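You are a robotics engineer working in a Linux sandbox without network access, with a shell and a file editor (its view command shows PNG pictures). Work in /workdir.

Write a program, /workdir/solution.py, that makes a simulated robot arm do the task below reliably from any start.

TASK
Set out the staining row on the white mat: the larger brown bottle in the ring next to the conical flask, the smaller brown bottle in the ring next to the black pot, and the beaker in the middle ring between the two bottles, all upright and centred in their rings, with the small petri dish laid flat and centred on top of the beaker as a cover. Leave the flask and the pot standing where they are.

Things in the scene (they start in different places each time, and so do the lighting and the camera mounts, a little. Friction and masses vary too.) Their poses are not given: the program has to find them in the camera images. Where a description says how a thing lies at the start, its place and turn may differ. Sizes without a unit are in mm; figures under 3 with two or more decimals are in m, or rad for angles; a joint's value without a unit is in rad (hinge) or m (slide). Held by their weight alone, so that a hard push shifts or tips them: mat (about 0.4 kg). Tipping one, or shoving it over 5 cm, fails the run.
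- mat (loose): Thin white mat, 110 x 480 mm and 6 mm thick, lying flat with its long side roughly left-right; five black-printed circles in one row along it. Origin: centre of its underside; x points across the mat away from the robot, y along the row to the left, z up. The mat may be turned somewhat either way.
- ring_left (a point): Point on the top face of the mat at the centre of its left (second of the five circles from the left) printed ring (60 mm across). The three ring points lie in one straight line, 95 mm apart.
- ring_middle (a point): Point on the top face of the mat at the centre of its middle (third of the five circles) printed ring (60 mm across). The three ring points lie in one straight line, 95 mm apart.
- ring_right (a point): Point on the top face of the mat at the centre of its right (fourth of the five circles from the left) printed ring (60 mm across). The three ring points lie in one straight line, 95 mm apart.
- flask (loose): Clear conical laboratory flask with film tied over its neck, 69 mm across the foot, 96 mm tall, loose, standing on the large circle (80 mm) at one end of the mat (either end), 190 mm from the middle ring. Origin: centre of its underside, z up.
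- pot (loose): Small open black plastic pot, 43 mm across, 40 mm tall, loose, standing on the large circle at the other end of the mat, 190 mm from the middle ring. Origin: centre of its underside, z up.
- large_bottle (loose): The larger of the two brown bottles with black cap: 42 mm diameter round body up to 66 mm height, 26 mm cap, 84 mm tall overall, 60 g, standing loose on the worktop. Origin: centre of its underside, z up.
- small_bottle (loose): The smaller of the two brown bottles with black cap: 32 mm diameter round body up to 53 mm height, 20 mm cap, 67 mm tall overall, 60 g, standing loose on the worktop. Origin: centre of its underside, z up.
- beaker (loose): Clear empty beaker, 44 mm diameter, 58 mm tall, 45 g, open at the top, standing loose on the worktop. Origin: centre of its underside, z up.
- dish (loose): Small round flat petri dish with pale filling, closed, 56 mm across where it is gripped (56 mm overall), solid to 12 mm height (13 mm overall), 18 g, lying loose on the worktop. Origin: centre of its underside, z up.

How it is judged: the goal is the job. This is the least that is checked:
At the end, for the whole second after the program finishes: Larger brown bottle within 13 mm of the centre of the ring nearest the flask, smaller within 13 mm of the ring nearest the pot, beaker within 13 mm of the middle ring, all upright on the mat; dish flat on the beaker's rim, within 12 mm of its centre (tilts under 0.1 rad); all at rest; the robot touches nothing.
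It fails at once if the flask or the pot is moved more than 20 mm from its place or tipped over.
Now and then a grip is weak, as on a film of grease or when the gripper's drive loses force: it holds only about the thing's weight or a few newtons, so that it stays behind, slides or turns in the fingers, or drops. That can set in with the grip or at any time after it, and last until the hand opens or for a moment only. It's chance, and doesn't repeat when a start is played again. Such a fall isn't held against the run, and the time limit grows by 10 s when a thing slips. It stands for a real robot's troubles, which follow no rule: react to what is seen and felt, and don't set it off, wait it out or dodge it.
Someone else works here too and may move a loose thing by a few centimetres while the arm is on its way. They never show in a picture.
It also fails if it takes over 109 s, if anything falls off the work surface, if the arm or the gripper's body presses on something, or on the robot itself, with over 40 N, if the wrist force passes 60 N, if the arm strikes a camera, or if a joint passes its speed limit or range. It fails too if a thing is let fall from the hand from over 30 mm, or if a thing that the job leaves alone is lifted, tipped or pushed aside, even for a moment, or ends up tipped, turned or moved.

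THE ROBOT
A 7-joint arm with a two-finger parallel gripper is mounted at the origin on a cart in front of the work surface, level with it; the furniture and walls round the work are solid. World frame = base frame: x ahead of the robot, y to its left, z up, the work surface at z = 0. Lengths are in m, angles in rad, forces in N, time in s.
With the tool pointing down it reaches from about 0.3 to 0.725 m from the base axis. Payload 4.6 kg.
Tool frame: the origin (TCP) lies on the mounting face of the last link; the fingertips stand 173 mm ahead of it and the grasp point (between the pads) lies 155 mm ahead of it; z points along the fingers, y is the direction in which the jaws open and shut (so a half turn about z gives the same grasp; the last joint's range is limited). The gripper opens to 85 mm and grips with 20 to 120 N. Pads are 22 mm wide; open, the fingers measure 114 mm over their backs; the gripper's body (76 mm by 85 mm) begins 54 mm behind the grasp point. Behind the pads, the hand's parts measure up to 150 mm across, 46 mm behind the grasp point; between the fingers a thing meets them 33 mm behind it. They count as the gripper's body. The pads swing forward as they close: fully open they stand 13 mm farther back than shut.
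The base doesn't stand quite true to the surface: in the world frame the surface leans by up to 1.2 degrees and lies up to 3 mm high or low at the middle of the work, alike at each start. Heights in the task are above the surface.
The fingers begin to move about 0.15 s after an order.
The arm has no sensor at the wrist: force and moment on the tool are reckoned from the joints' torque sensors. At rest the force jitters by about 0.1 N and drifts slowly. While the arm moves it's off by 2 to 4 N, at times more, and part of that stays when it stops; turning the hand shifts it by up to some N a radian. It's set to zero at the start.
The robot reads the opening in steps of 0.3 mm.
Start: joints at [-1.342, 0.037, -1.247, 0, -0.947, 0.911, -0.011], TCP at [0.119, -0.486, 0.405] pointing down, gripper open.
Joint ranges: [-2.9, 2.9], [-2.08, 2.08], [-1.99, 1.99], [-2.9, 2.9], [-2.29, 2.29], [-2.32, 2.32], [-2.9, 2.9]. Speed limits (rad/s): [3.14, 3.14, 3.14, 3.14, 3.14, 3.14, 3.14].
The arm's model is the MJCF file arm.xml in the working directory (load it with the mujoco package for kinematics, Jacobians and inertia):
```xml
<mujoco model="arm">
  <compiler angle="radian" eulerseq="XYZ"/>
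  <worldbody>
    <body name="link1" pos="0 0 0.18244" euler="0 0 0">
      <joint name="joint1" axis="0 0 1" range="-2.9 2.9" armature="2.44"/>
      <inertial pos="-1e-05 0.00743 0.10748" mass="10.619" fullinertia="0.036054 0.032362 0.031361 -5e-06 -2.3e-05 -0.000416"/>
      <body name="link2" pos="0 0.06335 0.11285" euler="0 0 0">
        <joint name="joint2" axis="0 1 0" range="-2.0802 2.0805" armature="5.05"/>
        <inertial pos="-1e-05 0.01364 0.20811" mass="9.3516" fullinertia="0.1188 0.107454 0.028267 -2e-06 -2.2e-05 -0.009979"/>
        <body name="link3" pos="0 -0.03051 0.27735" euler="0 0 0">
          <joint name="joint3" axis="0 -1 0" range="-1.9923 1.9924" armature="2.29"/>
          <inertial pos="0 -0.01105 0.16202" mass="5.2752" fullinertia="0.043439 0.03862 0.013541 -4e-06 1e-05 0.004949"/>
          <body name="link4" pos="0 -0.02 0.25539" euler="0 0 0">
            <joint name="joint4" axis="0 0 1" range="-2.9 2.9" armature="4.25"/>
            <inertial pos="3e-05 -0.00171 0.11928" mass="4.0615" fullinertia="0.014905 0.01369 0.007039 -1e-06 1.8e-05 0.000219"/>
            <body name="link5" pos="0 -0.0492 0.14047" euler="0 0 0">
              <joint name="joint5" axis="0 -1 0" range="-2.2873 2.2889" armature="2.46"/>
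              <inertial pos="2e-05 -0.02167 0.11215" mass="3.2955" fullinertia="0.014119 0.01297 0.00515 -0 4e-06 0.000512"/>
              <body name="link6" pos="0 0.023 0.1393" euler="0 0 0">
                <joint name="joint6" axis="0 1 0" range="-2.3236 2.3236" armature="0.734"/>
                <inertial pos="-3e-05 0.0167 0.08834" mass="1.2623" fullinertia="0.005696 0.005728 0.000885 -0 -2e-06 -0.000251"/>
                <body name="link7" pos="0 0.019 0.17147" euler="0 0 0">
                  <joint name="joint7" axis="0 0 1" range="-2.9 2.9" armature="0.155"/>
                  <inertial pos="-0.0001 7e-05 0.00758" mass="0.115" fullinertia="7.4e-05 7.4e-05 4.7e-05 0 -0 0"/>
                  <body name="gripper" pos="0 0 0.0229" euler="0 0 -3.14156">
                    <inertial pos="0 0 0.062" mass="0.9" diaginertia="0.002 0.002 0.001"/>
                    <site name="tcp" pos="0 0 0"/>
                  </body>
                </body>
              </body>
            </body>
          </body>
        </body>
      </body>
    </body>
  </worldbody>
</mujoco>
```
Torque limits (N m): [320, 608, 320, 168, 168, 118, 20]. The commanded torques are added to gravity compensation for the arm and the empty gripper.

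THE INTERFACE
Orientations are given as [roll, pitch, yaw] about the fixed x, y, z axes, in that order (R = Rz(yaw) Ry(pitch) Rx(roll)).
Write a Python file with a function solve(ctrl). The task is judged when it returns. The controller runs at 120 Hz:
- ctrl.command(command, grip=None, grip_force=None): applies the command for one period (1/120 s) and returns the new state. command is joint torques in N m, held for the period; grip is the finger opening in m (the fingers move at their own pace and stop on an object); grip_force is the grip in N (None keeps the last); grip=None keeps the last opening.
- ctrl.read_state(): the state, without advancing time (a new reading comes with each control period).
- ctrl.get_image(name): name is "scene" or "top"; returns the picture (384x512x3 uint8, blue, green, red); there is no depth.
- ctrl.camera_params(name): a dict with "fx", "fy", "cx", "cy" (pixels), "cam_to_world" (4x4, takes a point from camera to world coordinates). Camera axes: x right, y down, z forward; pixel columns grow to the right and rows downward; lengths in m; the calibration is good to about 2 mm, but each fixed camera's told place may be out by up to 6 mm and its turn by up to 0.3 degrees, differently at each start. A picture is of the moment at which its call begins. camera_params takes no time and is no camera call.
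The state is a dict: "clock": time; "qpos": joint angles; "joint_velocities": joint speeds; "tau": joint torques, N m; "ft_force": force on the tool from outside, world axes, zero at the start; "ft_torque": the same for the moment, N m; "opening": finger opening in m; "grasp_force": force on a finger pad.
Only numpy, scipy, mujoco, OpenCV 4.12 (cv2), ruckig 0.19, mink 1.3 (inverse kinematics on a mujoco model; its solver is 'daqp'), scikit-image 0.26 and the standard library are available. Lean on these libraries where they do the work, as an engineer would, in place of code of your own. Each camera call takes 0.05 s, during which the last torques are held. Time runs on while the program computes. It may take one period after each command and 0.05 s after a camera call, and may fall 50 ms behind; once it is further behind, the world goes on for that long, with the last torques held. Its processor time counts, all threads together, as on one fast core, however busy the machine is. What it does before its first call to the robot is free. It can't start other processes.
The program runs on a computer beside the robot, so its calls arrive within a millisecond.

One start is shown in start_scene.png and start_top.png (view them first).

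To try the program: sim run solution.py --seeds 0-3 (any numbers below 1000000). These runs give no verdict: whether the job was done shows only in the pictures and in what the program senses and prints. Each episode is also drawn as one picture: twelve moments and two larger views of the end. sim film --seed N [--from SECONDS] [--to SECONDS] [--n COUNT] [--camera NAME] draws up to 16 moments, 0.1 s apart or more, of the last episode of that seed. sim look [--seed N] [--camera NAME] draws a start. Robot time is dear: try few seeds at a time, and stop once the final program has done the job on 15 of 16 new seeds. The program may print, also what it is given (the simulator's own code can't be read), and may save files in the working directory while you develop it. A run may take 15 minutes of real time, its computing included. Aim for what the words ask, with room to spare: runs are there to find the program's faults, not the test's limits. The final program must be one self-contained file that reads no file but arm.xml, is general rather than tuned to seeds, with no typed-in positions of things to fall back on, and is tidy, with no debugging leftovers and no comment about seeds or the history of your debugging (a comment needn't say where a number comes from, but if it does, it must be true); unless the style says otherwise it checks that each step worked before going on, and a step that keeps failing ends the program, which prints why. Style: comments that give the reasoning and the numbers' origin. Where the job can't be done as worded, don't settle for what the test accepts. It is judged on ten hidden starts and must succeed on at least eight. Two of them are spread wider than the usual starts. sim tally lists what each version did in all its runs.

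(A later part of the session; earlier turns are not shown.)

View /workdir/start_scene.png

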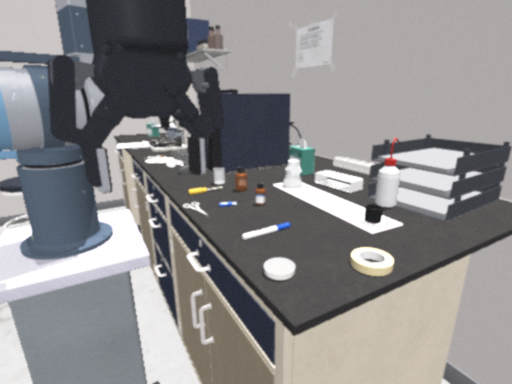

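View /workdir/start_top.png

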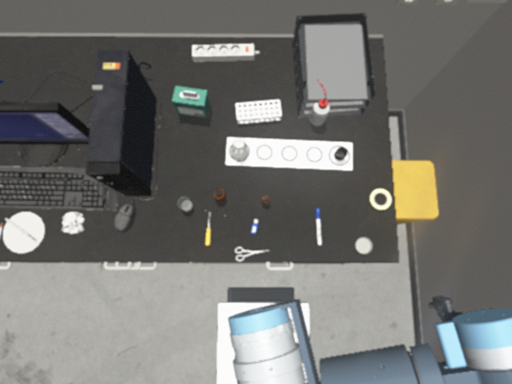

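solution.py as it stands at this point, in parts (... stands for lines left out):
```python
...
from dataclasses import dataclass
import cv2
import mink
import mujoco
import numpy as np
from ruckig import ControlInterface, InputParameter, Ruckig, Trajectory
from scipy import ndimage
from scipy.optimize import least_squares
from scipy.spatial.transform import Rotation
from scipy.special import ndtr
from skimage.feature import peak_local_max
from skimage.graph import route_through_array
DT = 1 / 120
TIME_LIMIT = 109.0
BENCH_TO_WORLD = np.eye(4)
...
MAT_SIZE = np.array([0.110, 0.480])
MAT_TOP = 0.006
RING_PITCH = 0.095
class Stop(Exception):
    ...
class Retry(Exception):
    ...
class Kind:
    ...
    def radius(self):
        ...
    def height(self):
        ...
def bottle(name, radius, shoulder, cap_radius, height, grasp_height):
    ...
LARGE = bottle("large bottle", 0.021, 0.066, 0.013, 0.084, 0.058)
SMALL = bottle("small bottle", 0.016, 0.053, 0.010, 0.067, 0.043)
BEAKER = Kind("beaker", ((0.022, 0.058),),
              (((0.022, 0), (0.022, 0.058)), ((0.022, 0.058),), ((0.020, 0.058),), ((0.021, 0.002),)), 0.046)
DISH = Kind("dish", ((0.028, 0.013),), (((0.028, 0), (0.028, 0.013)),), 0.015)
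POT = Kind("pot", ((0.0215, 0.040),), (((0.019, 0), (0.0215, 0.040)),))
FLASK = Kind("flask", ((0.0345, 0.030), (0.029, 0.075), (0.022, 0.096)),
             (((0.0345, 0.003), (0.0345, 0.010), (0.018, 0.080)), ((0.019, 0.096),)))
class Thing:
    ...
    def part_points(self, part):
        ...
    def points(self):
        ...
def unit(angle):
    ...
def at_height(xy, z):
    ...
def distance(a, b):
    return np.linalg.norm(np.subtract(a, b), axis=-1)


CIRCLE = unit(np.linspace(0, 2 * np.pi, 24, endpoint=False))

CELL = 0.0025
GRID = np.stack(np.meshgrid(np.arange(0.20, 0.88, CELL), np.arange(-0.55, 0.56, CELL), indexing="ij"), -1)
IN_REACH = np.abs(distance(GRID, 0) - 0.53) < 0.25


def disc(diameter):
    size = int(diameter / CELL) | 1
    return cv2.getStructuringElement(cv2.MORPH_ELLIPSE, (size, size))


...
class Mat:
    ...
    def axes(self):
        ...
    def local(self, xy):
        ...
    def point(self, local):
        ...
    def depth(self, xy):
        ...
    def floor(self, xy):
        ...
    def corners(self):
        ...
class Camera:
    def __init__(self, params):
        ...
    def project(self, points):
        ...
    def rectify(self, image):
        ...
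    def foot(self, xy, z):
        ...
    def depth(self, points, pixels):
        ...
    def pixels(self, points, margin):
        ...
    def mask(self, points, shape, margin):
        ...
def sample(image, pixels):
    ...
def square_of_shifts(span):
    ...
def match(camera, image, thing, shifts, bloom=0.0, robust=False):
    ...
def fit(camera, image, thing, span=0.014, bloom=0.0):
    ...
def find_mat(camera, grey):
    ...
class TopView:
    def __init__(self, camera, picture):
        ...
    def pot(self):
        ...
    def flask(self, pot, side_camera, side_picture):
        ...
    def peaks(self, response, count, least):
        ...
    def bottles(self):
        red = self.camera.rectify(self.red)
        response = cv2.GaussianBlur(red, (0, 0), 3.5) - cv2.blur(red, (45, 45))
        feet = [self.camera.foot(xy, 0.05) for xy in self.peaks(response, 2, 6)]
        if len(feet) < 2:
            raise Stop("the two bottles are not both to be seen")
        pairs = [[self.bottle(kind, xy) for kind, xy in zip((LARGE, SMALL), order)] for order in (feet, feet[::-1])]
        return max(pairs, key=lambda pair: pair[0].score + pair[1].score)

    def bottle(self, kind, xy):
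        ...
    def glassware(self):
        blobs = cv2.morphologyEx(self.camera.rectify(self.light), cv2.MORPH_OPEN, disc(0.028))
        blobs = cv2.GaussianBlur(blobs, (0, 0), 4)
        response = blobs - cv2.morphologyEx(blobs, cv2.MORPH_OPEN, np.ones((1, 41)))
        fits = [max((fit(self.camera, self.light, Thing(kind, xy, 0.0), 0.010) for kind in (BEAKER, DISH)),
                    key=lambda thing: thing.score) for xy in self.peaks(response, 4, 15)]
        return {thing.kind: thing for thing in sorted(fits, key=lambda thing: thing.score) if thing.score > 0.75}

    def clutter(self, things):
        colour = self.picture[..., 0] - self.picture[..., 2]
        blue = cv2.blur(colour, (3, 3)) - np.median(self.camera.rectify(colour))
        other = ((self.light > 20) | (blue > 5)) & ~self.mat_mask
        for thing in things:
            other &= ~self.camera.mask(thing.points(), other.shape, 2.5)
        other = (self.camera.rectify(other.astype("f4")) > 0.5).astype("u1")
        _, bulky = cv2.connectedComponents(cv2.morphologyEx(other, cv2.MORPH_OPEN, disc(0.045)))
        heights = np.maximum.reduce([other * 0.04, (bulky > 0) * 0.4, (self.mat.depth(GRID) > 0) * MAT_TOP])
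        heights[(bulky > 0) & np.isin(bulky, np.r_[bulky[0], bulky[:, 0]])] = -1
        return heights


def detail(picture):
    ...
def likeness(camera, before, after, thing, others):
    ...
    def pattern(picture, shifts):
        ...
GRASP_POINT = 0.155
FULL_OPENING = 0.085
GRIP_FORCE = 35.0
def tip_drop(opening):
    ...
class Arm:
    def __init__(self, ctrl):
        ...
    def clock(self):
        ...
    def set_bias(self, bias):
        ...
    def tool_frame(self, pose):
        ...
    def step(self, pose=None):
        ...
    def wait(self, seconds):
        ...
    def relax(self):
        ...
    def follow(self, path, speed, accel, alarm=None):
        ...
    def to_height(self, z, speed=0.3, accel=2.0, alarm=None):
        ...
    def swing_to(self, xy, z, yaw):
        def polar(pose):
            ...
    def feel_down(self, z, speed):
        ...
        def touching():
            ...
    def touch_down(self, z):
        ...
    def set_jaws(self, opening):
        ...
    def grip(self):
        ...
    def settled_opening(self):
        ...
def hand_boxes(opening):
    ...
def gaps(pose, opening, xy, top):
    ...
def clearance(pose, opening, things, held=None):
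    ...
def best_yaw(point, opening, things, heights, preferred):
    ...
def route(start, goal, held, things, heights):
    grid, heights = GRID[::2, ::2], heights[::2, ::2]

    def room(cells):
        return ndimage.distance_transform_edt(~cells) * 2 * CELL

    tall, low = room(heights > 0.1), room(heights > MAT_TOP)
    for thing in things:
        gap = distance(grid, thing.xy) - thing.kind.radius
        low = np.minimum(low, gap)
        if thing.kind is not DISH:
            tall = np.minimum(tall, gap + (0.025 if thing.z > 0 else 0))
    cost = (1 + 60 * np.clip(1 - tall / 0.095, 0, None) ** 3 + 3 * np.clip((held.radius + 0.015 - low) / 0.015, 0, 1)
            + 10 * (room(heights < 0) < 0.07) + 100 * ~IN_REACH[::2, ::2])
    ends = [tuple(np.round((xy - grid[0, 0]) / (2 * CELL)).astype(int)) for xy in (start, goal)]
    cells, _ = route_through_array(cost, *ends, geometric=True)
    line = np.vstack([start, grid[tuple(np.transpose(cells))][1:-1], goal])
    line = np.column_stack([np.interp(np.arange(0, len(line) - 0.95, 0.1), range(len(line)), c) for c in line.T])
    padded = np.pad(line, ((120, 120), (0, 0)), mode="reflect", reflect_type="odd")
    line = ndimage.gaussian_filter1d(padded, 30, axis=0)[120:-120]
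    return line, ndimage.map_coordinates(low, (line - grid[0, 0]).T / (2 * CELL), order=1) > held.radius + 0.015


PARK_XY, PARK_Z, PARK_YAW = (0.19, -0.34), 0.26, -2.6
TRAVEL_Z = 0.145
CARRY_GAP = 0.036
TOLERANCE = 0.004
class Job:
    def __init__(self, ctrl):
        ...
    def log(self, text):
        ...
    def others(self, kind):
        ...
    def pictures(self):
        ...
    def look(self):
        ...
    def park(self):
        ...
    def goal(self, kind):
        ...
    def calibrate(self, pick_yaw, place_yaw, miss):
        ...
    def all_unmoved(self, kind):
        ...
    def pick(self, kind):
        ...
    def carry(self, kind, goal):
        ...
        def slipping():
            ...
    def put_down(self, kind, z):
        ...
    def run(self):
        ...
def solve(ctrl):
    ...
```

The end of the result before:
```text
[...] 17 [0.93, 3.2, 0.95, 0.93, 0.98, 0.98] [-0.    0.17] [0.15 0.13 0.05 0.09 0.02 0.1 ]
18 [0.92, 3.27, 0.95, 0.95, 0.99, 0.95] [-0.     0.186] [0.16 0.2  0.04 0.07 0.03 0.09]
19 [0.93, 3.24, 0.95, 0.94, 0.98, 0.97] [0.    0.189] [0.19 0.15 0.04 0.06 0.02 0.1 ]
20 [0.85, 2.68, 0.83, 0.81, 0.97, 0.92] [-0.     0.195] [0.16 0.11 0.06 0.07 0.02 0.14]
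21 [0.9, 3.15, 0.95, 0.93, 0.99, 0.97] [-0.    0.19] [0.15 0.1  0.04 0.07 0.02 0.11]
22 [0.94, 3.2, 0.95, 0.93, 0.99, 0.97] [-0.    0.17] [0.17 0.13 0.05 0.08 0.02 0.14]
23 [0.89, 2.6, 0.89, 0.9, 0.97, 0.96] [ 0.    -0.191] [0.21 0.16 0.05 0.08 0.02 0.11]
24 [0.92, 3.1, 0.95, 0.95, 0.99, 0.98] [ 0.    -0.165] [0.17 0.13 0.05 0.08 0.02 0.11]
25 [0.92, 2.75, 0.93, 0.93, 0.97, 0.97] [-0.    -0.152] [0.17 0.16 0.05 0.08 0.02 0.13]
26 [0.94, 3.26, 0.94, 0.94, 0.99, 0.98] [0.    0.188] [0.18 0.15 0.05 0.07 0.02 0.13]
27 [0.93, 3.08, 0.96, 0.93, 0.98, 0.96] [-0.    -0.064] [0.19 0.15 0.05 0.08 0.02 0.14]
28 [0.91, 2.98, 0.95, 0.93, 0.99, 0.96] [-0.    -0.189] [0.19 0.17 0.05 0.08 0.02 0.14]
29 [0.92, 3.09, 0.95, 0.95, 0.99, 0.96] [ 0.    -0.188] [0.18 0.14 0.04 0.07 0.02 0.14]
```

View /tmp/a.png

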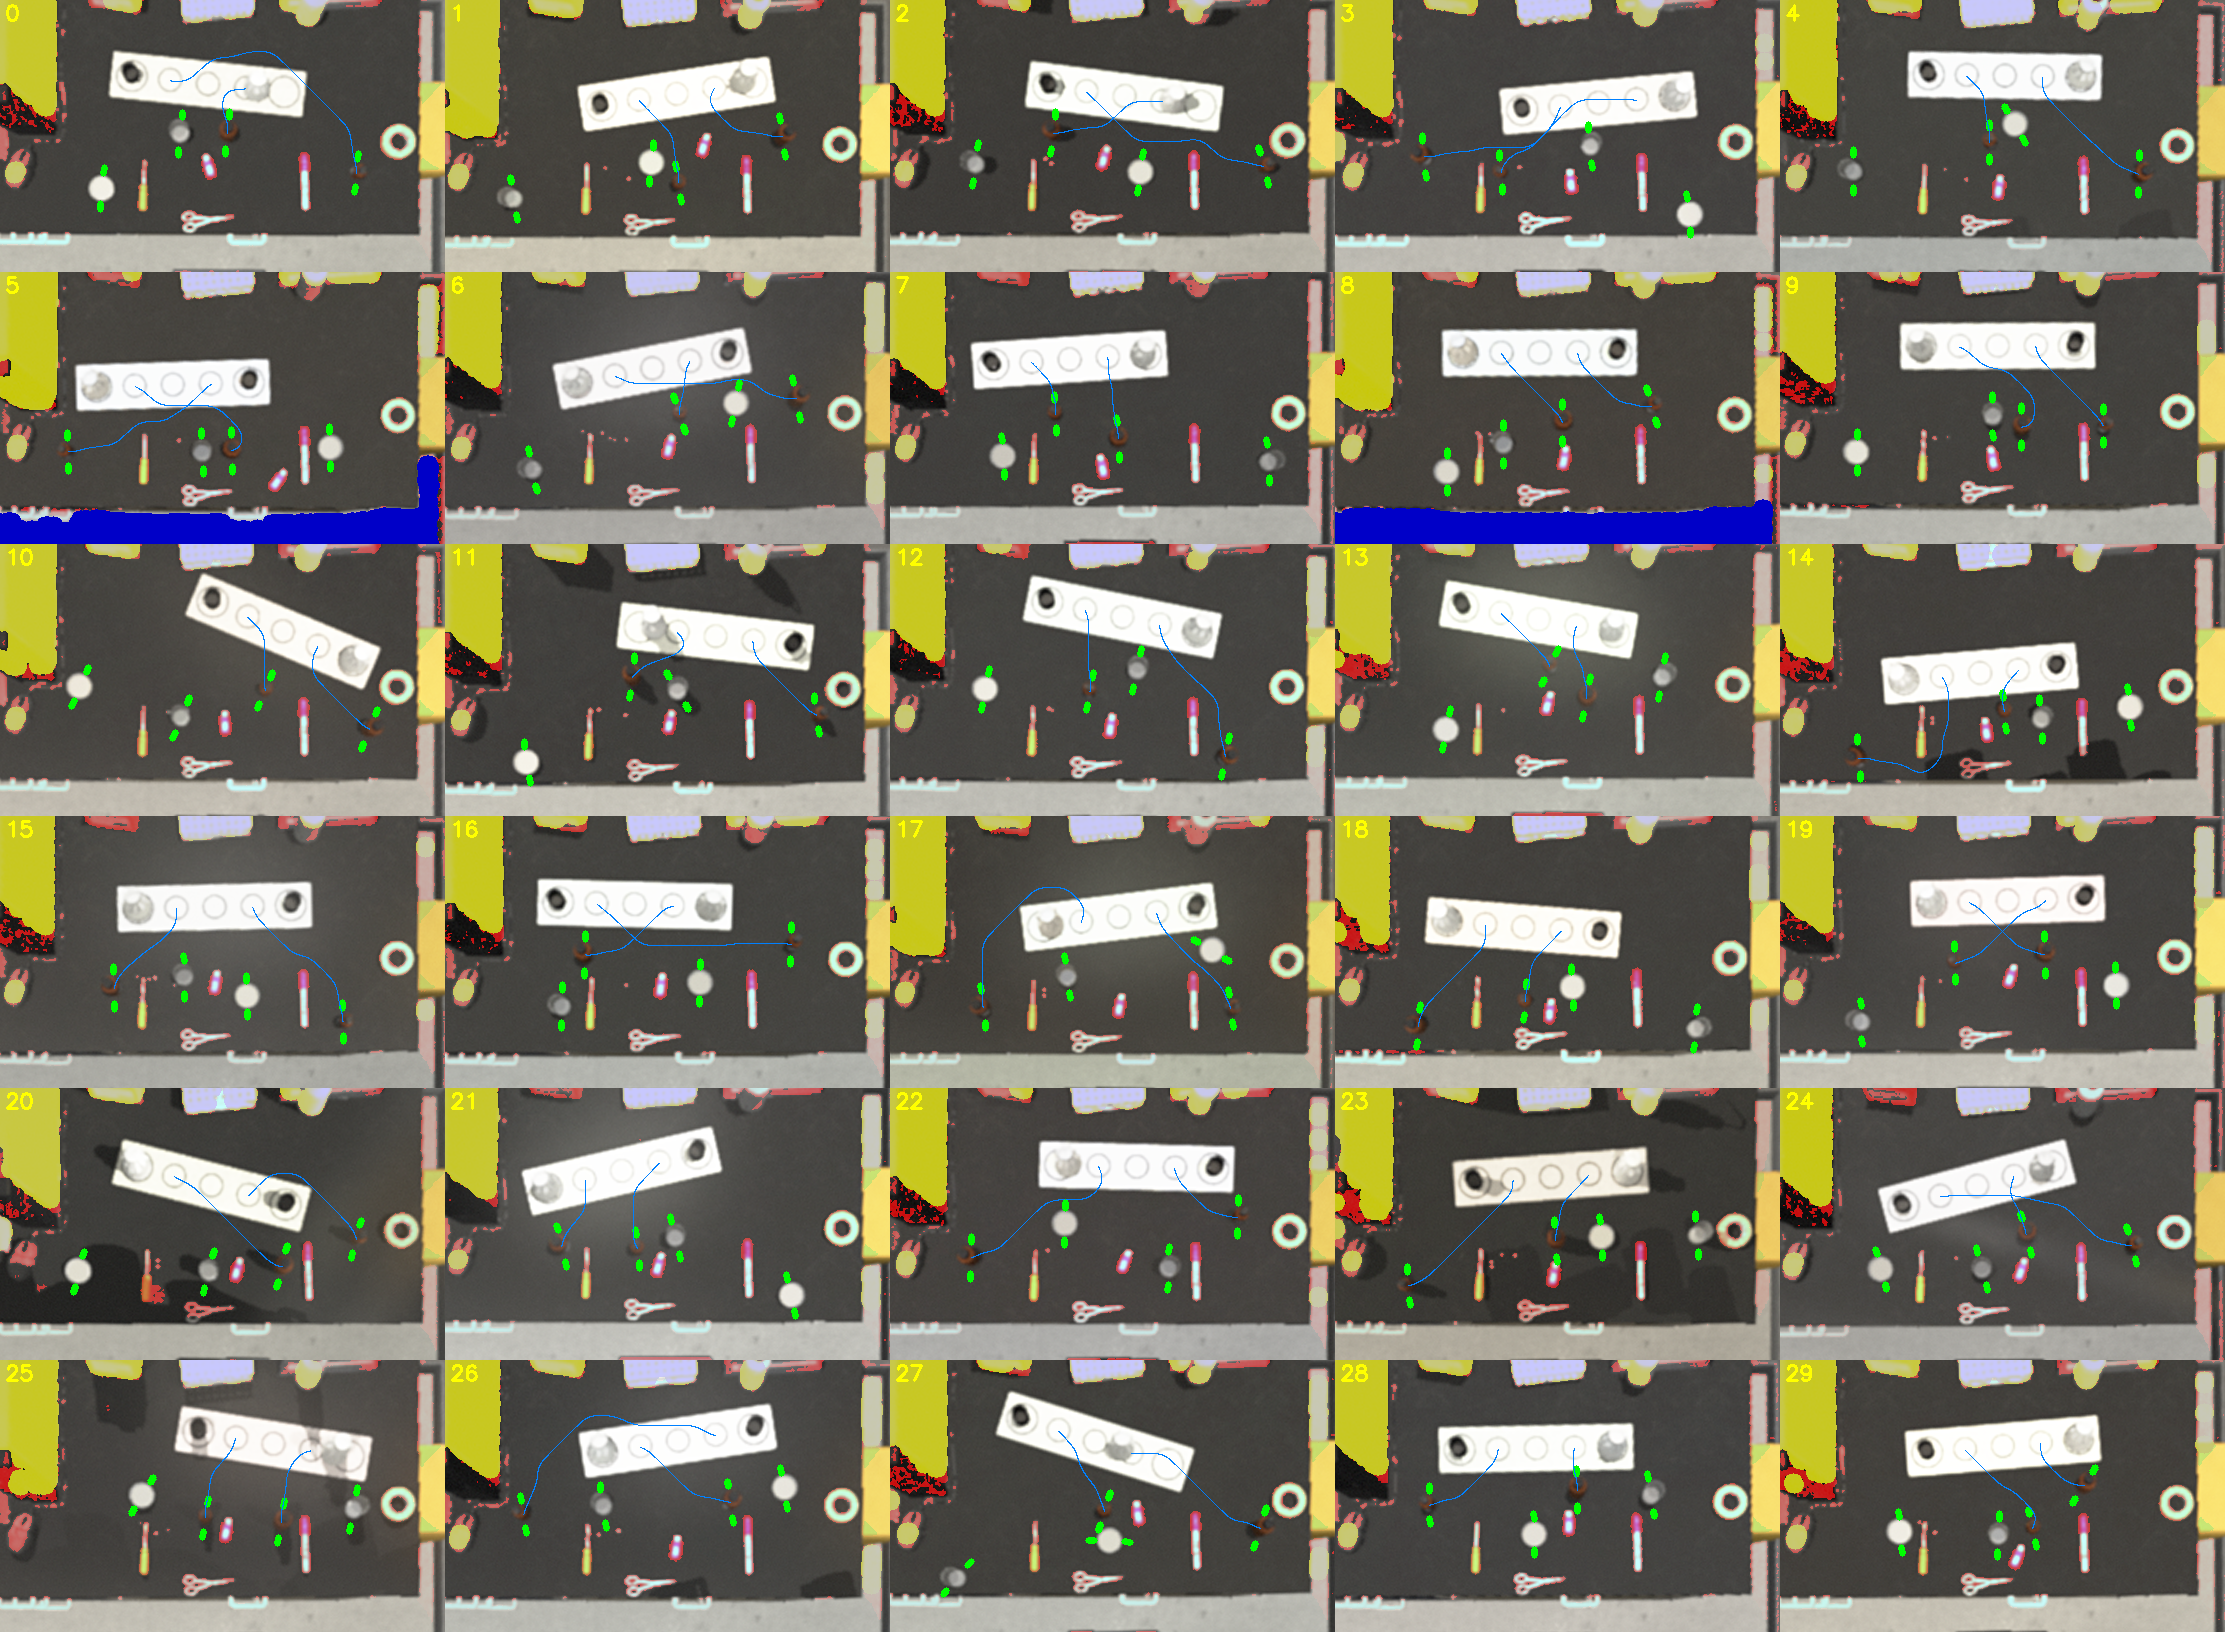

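```bash
cd /workdir; python3 - <<'E'
s=open('solution.py').read()
s=s.replace('''np.arange(0.20, 0.88, CELL), np.arange(-0.55, 0.56, CELL), indexing="ij"), -1)
IN_REACH = np.abs(distance(GRID, 0) - 0.53) < 0.25
''','''np.arange(0.30, 0.88, CELL), np.arange(-0.46, 0.56, CELL), indexing="ij"), -1)
IN_REACH = distance(GRID, 0) < 0.78
NEAR_EDGE = (GRID - GRID[0, 0]).min(2) < 0.05
''')
s=s.replace("10 * (room(heights < 0) < 0.07)","10 * NEAR_EDGE[::2, ::2]")
s=s.replace('''        _, bulky = cv2.connectedComponents(cv2.morphologyEx(other, cv2.MORPH_OPEN, disc(0.045)))
        heights = np.maximum.reduce([other * 0.04, (bulky > 0) * 0.4, (self.mat.depth(GRID) > 0) * MAT_TOP])
        heights[(bulky > 0) & np.isin(bulky, np.r_[bulky[0], bulky[:, 0]])] = -1
        return heights
''','''        bulky = cv2.morphologyEx(other, cv2.MORPH_OPEN, disc(0.045)) * ~NEAR_EDGE
        return np.maximum.reduce([other * 0.04, bulky * 0.4, (self.mat.depth(GRID) > 0) * MAT_TOP])
''')
s=s.replace("red = self.camera.rectify(self.red)\n","red = np.maximum(self.camera.rectify(self.red), -5)\n")
s=s.replace("self.peaks(response, 4, 15)","self.peaks(response, 5, 15)")
open('solution.py','w').write(s)
E
cat > go.sh <<'E'
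#!/bin/bash
# usage: go.sh tag seed...   (three at a time)
tag=$1; shift
one(){ sed "s#runs/tmp_.*pkl'#runs/${tag}_$1.pkl'#" ${DEV:-dev.py} > dev_$1.py; sim run dev_$1.py --seeds $1 > runs/${tag}_$1.txt 2>&1; rm dev_$1.py; }
for s in "$@"; do one $s & while [ $(jobs -r | wc -l) -ge 3 ]; do sleep 1; done; done; wait
for s in "$@"; do grep -v -e ' sees ' -e '^1 run' -e 'printed:' runs/${tag}_$s.txt; done
E
time ./go.sh b 4 20 11 13 25 10
```

```text
seed 4: ran (59.38 s, 0.8 s of it while the program computed)
  peaks (forces smoothed over 0.04 s; joint_speed as a share of its limit): {'wrist_N': 18.19, 'joint_speed': 0.49}
      0.1 s  flask [-1.14572722e-16 -1.88000000e-01]
      2.5 s  likeness large bottle 0.97/0.0 0.96/0.0; small bottle 0.04/2.9 0.98/0.0; beaker 0.99/0.0 0.99/0.0; dish 0.08/1.5 0.99/0.0; 
      4.8 s  held 31.0 force 33.6 yaw -1.59 room 0.164
      4.8 s  route 0.18 room 0.056 place yaw -0.02
      8.7 s  set down True 0.1 0.0310
     11.8 s  small bottle miss [-7.   5.3]
     11.8 s  bias [-6.91744071 -1.50812889]
     14.2 s  likeness large bottle 0.97/0.0 0.96/0.0; small bottle 0.27/1.0 0.87/0.0; beaker 0.99/0.0 0.99/0.0; dish 0.99/0.0 0.99/0.0; 
     16.4 s  held 31.0 force 34.2 yaw -3.16 room 0.059
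     16.4 s  route 0.01 room 0.051 place yaw -3.16
     18.7 s  set down True 0.1 0.0310
     21.9 s  small bottle miss [ 0.2 -0.6]
     21.9 s  bias [-6.81558978 -1.41207031]
     23.6 s  likeness large bottle 0.11/3.9 0.85/0.0; beaker 0.99/0.0 1.00/0.0; dish 1.00/0.0 0.94/0.5; 
     25.7 s  held 41.1 force 33.1 yaw -3.16 room 0.183
     25.7 s  route 0.36 room 0.031 place yaw -3.16
     30.5 s  set down True 0.1 0.0409
     33.4 s  large bottle miss [-1.9 -2.3]
     33.4 s  bias [-7.37288641 -1.93762175]
     36.3 s  likeness beaker 0.62/0.7 0.98/0.0; dish 1.00/0.0 1.00/0.0; 
     38.0 s  held 43.3 force 33.5 yaw -3.16 room 0.235
     38.0 s  route 0.46 room 0.032 place yaw -3.16
     43.6 s  set down True 0.1 0.0430
     46.6 s  beaker miss [0. 0.]
     49.2 s  likeness dish -0.24/3.4 0.99/0.0; 
     50.6 s  touch 0.1
     51.3 s  held 53.4 force 36.7 yaw -3.68 room 0.043
     51.3 s  route 0.12 room 0.050 place yaw -3.16
     55.1 s  set down False -6.0 0.0550
     58.1 s  dish miss [ 0. -0.]
seed 4 drawn, picture: /workdir/pics/film_35_4.png
seed 20: ran (77.38 s, 1.27 s of it while the program computed)
  peaks (forces smoothed over 0.04 s; joint_speed as a share of its limit): {'wrist_N': 22.03, 'joint_speed': 0.51}; upsets: ['large_bottle was moved 26 mm at 1.4 s']
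      0.1 s  flask [2.17372367e-17 1.95000000e-01]
      2.2 s  likeness large bottle 0.08/2.5 0.81/0.0; small bottle -0.13/4.2 0.99/0.0; beaker 0.99/0.0 0.99/0.0; dish 0.99/0.0 0.99/0.0; 
      4.5 s  held 31.0 force 34.1 yaw -1.82 room 0.113
      4.5 s  route 0.36 room 0.042 place yaw -0.25
      9.4 s  set down True -0.0 0.0310
     12.3 s  small bottle miss [-1.4 -6.8]
     12.3 s  bias [-1.13024137 -6.20580733]
     14.6 s  likeness large bottle 0.03/3.6 0.98/0.0; small bottle 0.14/3.0 0.92/0.0; beaker 0.65/0.7 0.97/0.0; dish 0.99/0.0 0.98/0.0; 
     16.7 s  held 31.0 force 33.9 yaw -3.39 room 0.059
     16.7 s  route 0.01 room 0.048 place yaw -3.39
     19.1 s  set down True 0.1 0.0310
     22.1 s  small bottle miss [1.3 0.2]
     22.1 s  bias [-0.38767602 -5.76853329]
     24.0 s  likeness large bottle -0.05/4.2 0.96/0.0; beaker 0.98/0.0 0.96/0.0; dish 0.99/0.0 0.98/0.0; 
     26.2 s  held 41.1 force 32.5 yaw -3.39 room 0.131
     26.2 s  route 0.35 room 0.050 place yaw -3.39
     26.4 s  slip 0.041651999999999995 8.083330392837524 [ 0.41009316 -0.12893724  0.06294686 -3.39409409]
     27.6 s  set down False -6.0 0.0417
     28.0 s  large bottle: it slipped in the fingers
     32.3 s  likeness large bottle -0.04/4.2 0.96/0.0; beaker 0.97/0.0 0.96/0.0; dish 0.99/0.0 0.98/0.0; 
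     34.4 s  held 41.1 force 32.5 yaw -3.39 room 0.131
     34.4 s  route 0.35 room 0.050 place yaw -3.39
     39.2 s  set down True 0.1 0.0409
     42.5 s  large bottle miss [-0.7  5.1]
     42.5 s  bias [-0.93418659 -6.09238108]
     45.0 s  likeness large bottle 0.08/3.0 0.99/0.0; beaker 0.28/1.6 0.97/0.0; dish 0.99/0.0 0.97/0.0; 
     47.1 s  held 41.1 force 34.0 yaw -3.39 room 0.053
     47.1 s  route 0.01 room 0.040 place yaw -3.39
     49.4 s  set down True 0.1 0.0409
     52.7 s  large bottle miss [-1.1 -0.1]
     52.7 s  bias [-1.25442382 -6.27735148]
     55.1 s  likeness beaker -0.03/3.0 0.99/0.0; dish 0.99/0.0 0.97/0.0; 
     56.8 s  held 43.3 force 32.8 yaw -3.39 room 0.131
     56.8 s  route 0.22 room 0.051 place yaw -3.39
     60.7 s  set down True 0.1 0.0430
     63.9 s  beaker miss [0. 0.]
     66.3 s  likeness dish 0.41/1.0 0.98/0.0; 
     67.7 s  touch 0.1
     68.4 s  held 53.7 force 36.6 yaw -0.25 room 0.190
     68.4 s  route 0.41 room 0.036 place yaw -0.25
     73.2 s  set down True 0.9 0.0537
     76.1 s  dish miss [0. 0.]
seed 20 drawn, picture: /workdir/pics/film_36_20.png
seed 11: ran (57.53 s, 1.02 s of it while the program computed)
  peaks (forces smoothed over 0.04 s; joint_speed as a share of its limit): {'wrist_N': 19.71, 'joint_speed': 0.51}
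      0.1 s  flask [5.95083362e-17 1.51000000e-01]
      2.2 s  likeness large bottle 0.96/0.0 0.96/0.0; small bottle 0.14/3.0 0.99/0.0; beaker 1.00/0.0 1.00/0.0; dish 1.00/0.0 1.00/0.0; 
      4.5 s  held 31.0 force 34.0 yaw -1.69 room 0.134
      4.5 s  route 0.25 room 0.045 place yaw -0.12
      8.8 s  set down True 0.1 0.0310
     11.7 s  small bottle miss [-9.7  5.9]
     11.7 s  bias [-10.48637167  -3.86015722]
     13.8 s  likeness large bottle 0.96/0.0 0.96/0.0; small bottle -0.25/4.2 1.00/0.0; beaker 1.00/0.0 1.00/0.0; dish 1.00/0.0 1.00/0.0; 
     15.9 s  held 31.0 force 34.1 yaw -3.26 room 0.071
     15.9 s  route 0.01 room 0.060 place yaw -3.26
     18.4 s  set down True -0.0 0.0310
     21.2 s  small bottle miss [ 0.9 -0.9]
     21.2 s  bias [-9.89058028 -3.3936447 ]
     23.5 s  likeness large bottle -0.09/3.6 0.95/0.0; beaker 0.97/0.0 0.99/0.0; dish 1.00/0.0 1.00/0.0; 
     25.6 s  held 41.1 force 33.6 yaw -3.26 room 0.028
     25.6 s  route 0.19 room 0.005 place yaw -3.26
     29.4 s  set down True 0.1 0.0409
     32.4 s  large bottle miss [-1.4 -0.3]
     32.4 s  bias [-10.41248379  -3.80274915]
     34.4 s  likeness beaker -0.44/3.9 0.99/0.0; dish 1.00/0.0 1.00/0.0; 
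     36.1 s  held 43.0 force 33.0 yaw -2.74 room 0.050
     36.1 s  route 0.17 room 0.037 place yaw -3.26
     39.7 s  set down True 0.2 0.0427
     42.6 s  beaker miss [0. 0.]
     45.1 s  likeness dish 0.53/0.5 0.99/0.0; 
     46.5 s  touch 0.1
     47.1 s  held 53.7 force 36.7 yaw -0.12 room 0.358
     47.1 s  route 0.61 room 0.031 place yaw -0.12
     53.3 s  set down True 0.9 0.0537
     56.2 s  dish miss [0. 0.]
seed 11 drawn, picture: /workdir/pics/film_37_11.png
seed 13: ran (62.36 s, 0.82 s of it while the program computed)
  peaks (forces smoothed over 0.04 s; joint_speed as a share of its limit): {'wrist_N': 20.07, 'joint_speed': 0.49}; upsets: ['large_bottle was moved 32 mm at 1.3 s']
      0.1 s  flask [-1.41758802e-18 -1.85000000e-01]
      2.5 s  likeness large bottle 0.20/3.2 0.64/0.7; small bottle 0.06/1.6 0.00/0.0; beaker 1.00/0.0 1.00/0.0; dish 1.00/0.0 1.00/0.0; 
      2.5 s  small bottle: something may have been moved
      6.5 s  likeness large bottle 0.91/0.0 0.96/0.0; small bottle 0.07/1.1 0.99/0.0; beaker 1.00/0.0 1.00/0.0; dish 1.00/0.0 1.00/0.0; 
      8.7 s  held 31.0 force 33.8 yaw -1.74 room 0.065
      8.7 s  route 0.18 room 0.058 place yaw -0.17
     12.5 s  set down True 0.1 0.0310
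     15.6 s  small bottle miss [ 2.4 -3.6]
     15.6 s  bias [ 2.7977743  -0.75176833]
     18.2 s  likeness large bottle 0.95/0.0 0.93/0.0; small bottle 0.30/0.5 0.82/0.0; beaker 1.00/0.0 1.00/0.0; dish 1.00/0.0 1.00/0.0; 
     20.3 s  held 31.0 force 34.4 yaw -3.31 room 0.071
     20.3 s  route 0.00 room 0.061 place yaw -3.31
     22.3 s  set down True 3.3 0.0307
     25.7 s  small bottle miss [0.4 0.9]
     25.7 s  bias [ 2.92992478 -0.66101721]
     27.7 s  likeness large bottle -0.06/4.2 0.96/0.0; beaker 0.16/2.2 1.00/0.0; dish 1.00/0.0 1.00/0.0; 
     29.8 s  held 41.1 force 32.8 yaw -3.31 room 0.083
     29.8 s  route 0.21 room 0.035 place yaw -3.31
     33.6 s  set down True 0.1 0.0409
     36.7 s  large bottle miss [0.5 1.2]
     36.7 s  bias [ 3.0425379  -0.58364371]
     38.7 s  likeness beaker -0.07/4.2 0.98/0.0; dish 1.00/0.0 1.00/0.0; 
     40.4 s  held 43.0 force 33.4 yaw -3.31 room 0.092
     40.4 s  route 0.38 room 0.022 place yaw -3.31
     46.0 s  set down False -6.0 0.0433
     49.2 s  beaker miss [0. 0.]
     51.5 s  likeness dish 0.15/2.5 0.95/0.0; 
     53.0 s  touch 0.1
     53.6 s  held 53.7 force 36.7 yaw -0.17 room 0.216
     53.6 s  route 0.36 room 0.040 place yaw -0.17
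     58.1 s  set down True 0.9 0.0537
     61.1 s  dish miss [0. 0.]
seed 13 drawn, picture: /workdir/pics/film_38_13.png
seed 25: ran (71.57 s, 1.0 s of it while the program computed)
  peaks (forces smoothed over 0.04 s; joint_speed as a share of its limit): {'wrist_N': 19.2, 'joint_speed': 0.5}
      0.1 s  flask [-2.29860142e-18 -1.52000000e-01]
      2.5 s  likeness large bottle 0.90/0.0 0.99/0.0; small bottle -0.03/3.9 1.00/0.0; beaker 1.00/0.0 0.97/0.0; dish 0.49/0.5 1.00/0.0; 
      4.6 s  held 31.0 force 33.7 yaw -0.95 room 0.107
      4.6 s  route 0.22 room 0.054 place yaw -0.16
      4.8 s  slip 0.031506 10.155145972967148 [ 0.48418909  0.04771283  0.05022986 -0.9481726 ]
      6.2 s  set down False -6.0 0.0318
      6.5 s  small bottle: it slipped in the fingers
     10.6 s  likeness large bottle 0.91/0.0 0.99/0.0; small bottle -0.08/4.2 0.99/0.0; beaker 1.00/0.0 0.98/0.0; dish 0.45/0.5 1.00/0.0; 
     12.7 s  held 31.0 force 33.4 yaw -1.08 room 0.104
     12.7 s  route 0.22 room 0.054 place yaw -0.16
     16.7 s  set down True 0.1 0.0310
     19.8 s  small bottle miss [-6.9  4.7]
     19.8 s  bias [-7.82089197 -3.45769266]
     22.1 s  likeness large bottle 0.85/0.0 0.98/0.0; small bottle -0.25/4.2 0.99/0.0; beaker 1.00/0.0 0.99/0.0; dish 1.00/0.0 1.00/0.0; 
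     24.2 s  held 31.0 force 34.1 yaw -3.30 room 0.061
     24.2 s  route 0.01 room 0.052 place yaw -3.30
     26.6 s  set down True 0.1 0.0310
     29.7 s  small bottle miss [ 0.3 -0.8]
     29.7 s  bias [-7.55557746 -3.12560842]
     31.6 s  likeness large bottle 0.01/3.6 0.98/0.0; beaker -0.10/4.2 0.99/0.0; dish 1.00/0.0 1.00/0.0; 
     33.8 s  held 41.1 force 33.2 yaw -3.30 room 0.113
     33.8 s  route 0.21 room 0.003 place yaw -3.30
     37.6 s  set down True 0.1 0.0409
     40.4 s  large bottle miss [1.4 0.9]
     40.4 s  bias [-7.05244494 -2.48470336]
     42.3 s  likeness beaker 0.35/2.9 0.99/0.0; dish 1.00/0.0 1.00/0.0; 
     44.0 s  held 43.3 force 33.4 yaw -3.30 room 0.046
     44.0 s  route 0.28 room 0.024 place yaw -3.30
     44.2 s  slip 0.044055 3.6828540365968365 [ 0.505      -0.3225      0.04911386 -3.30446556]
     44.8 s  set down True 1.4 0.0430
     45.2 s  beaker: it slipped in the fingers
     49.3 s  likeness beaker 0.38/2.9 0.99/0.0; dish 1.00/0.0 1.00/0.0; 
     51.1 s  held 43.3 force 33.5 yaw -3.30 room 0.044
     51.1 s  route 0.28 room 0.025 place yaw -3.30
     55.4 s  set down True 0.1 0.0430
     58.4 s  beaker miss [ 0. -0.]
     60.7 s  likeness dish 0.46/0.5 0.99/0.0; 
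     62.1 s  touch 0.1
     62.8 s  held 53.7 force 36.7 yaw -0.56 room 0.117
     62.8 s  route 0.38 room 0.043 place yaw -0.16
     67.4 s  set down True 0.9 0.0537
     70.3 s  dish miss [ 0. -0.]
seed 25 drawn, picture: /workdir/pics/film_39_25.png
seed 10: ran (58.83 s, 0.72 s of it while the program computed)
  peaks (forces smoothed over 0.04 s; joint_speed as a share of its limit): {'wrist_N': 19.99, 'joint_speed': 0.52}
      0.1 s  flask [-3.09522604e-17 -1.85000000e-01]
      2.2 s  likeness large bottle 0.96/0.0 0.96/0.0; small bottle 0.10/1.1 0.90/0.0; beaker 0.99/0.0 0.99/0.0; dish 1.00/0.0 1.00/0.0; 
      4.4 s  held 31.0 force 33.5 yaw -1.97 room 0.138
      4.4 s  route 0.20 room 0.065 place yaw -0.40
      8.3 s  set down True 0.1 0.0310
     11.3 s  small bottle miss [-0.   4.1]
     11.3 s  bias [-0.6735056   2.58239668]
     13.7 s  likeness large bottle 0.95/0.0 0.97/0.0; small bottle -0.12/4.2 0.84/0.0; beaker 0.99/0.0 0.99/0.0; dish 1.00/0.0 1.00/0.0; 
     15.8 s  held 31.0 force 34.3 yaw -3.54 room 0.064
     15.8 s  route 0.00 room 0.054 place yaw -3.54
     18.1 s  set down True 0.1 0.0310
     21.3 s  small bottle miss [-0.  -0.7]
     21.3 s  bias [-0.53075559  2.63851024]
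     23.0 s  likeness large bottle -0.15/3.0 0.92/0.0; beaker 1.00/0.0 1.00/0.0; dish 1.00/0.0 1.00/0.0; 
     25.2 s  held 41.1 force 33.2 yaw -3.54 room 0.083
     25.2 s  route 0.27 room 0.027 place yaw -3.54
     29.4 s  set down True 0.1 0.0409
     32.3 s  large bottle miss [-0.1  2.7]
     32.3 s  bias [-0.8634657   2.50748186]
     34.8 s  likeness beaker -0.02/4.2 0.99/0.0; dish 1.00/0.0 0.99/0.0; 
     36.6 s  held 43.0 force 32.8 yaw -3.54 room 0.215
     36.6 s  route 0.33 room 0.048 place yaw -3.54
     41.2 s  set down True 0.1 0.0430
     44.3 s  beaker miss [ 0. -0.]
     46.8 s  likeness dish 0.46/0.5 0.99/0.0; 
     48.2 s  touch 0.1
     48.9 s  held 53.4 force 36.7 yaw -0.40 room 0.302
     48.9 s  route 0.56 room 0.053 place yaw -0.40
     54.7 s  set down True 0.9 0.0534
     57.5 s  dish miss [-0.  0.]
seed 10 drawn, picture: /workdir/pics/film_40_10.png

real	5m25.624s
user	0m2.169s
sys	0m3.714s
```

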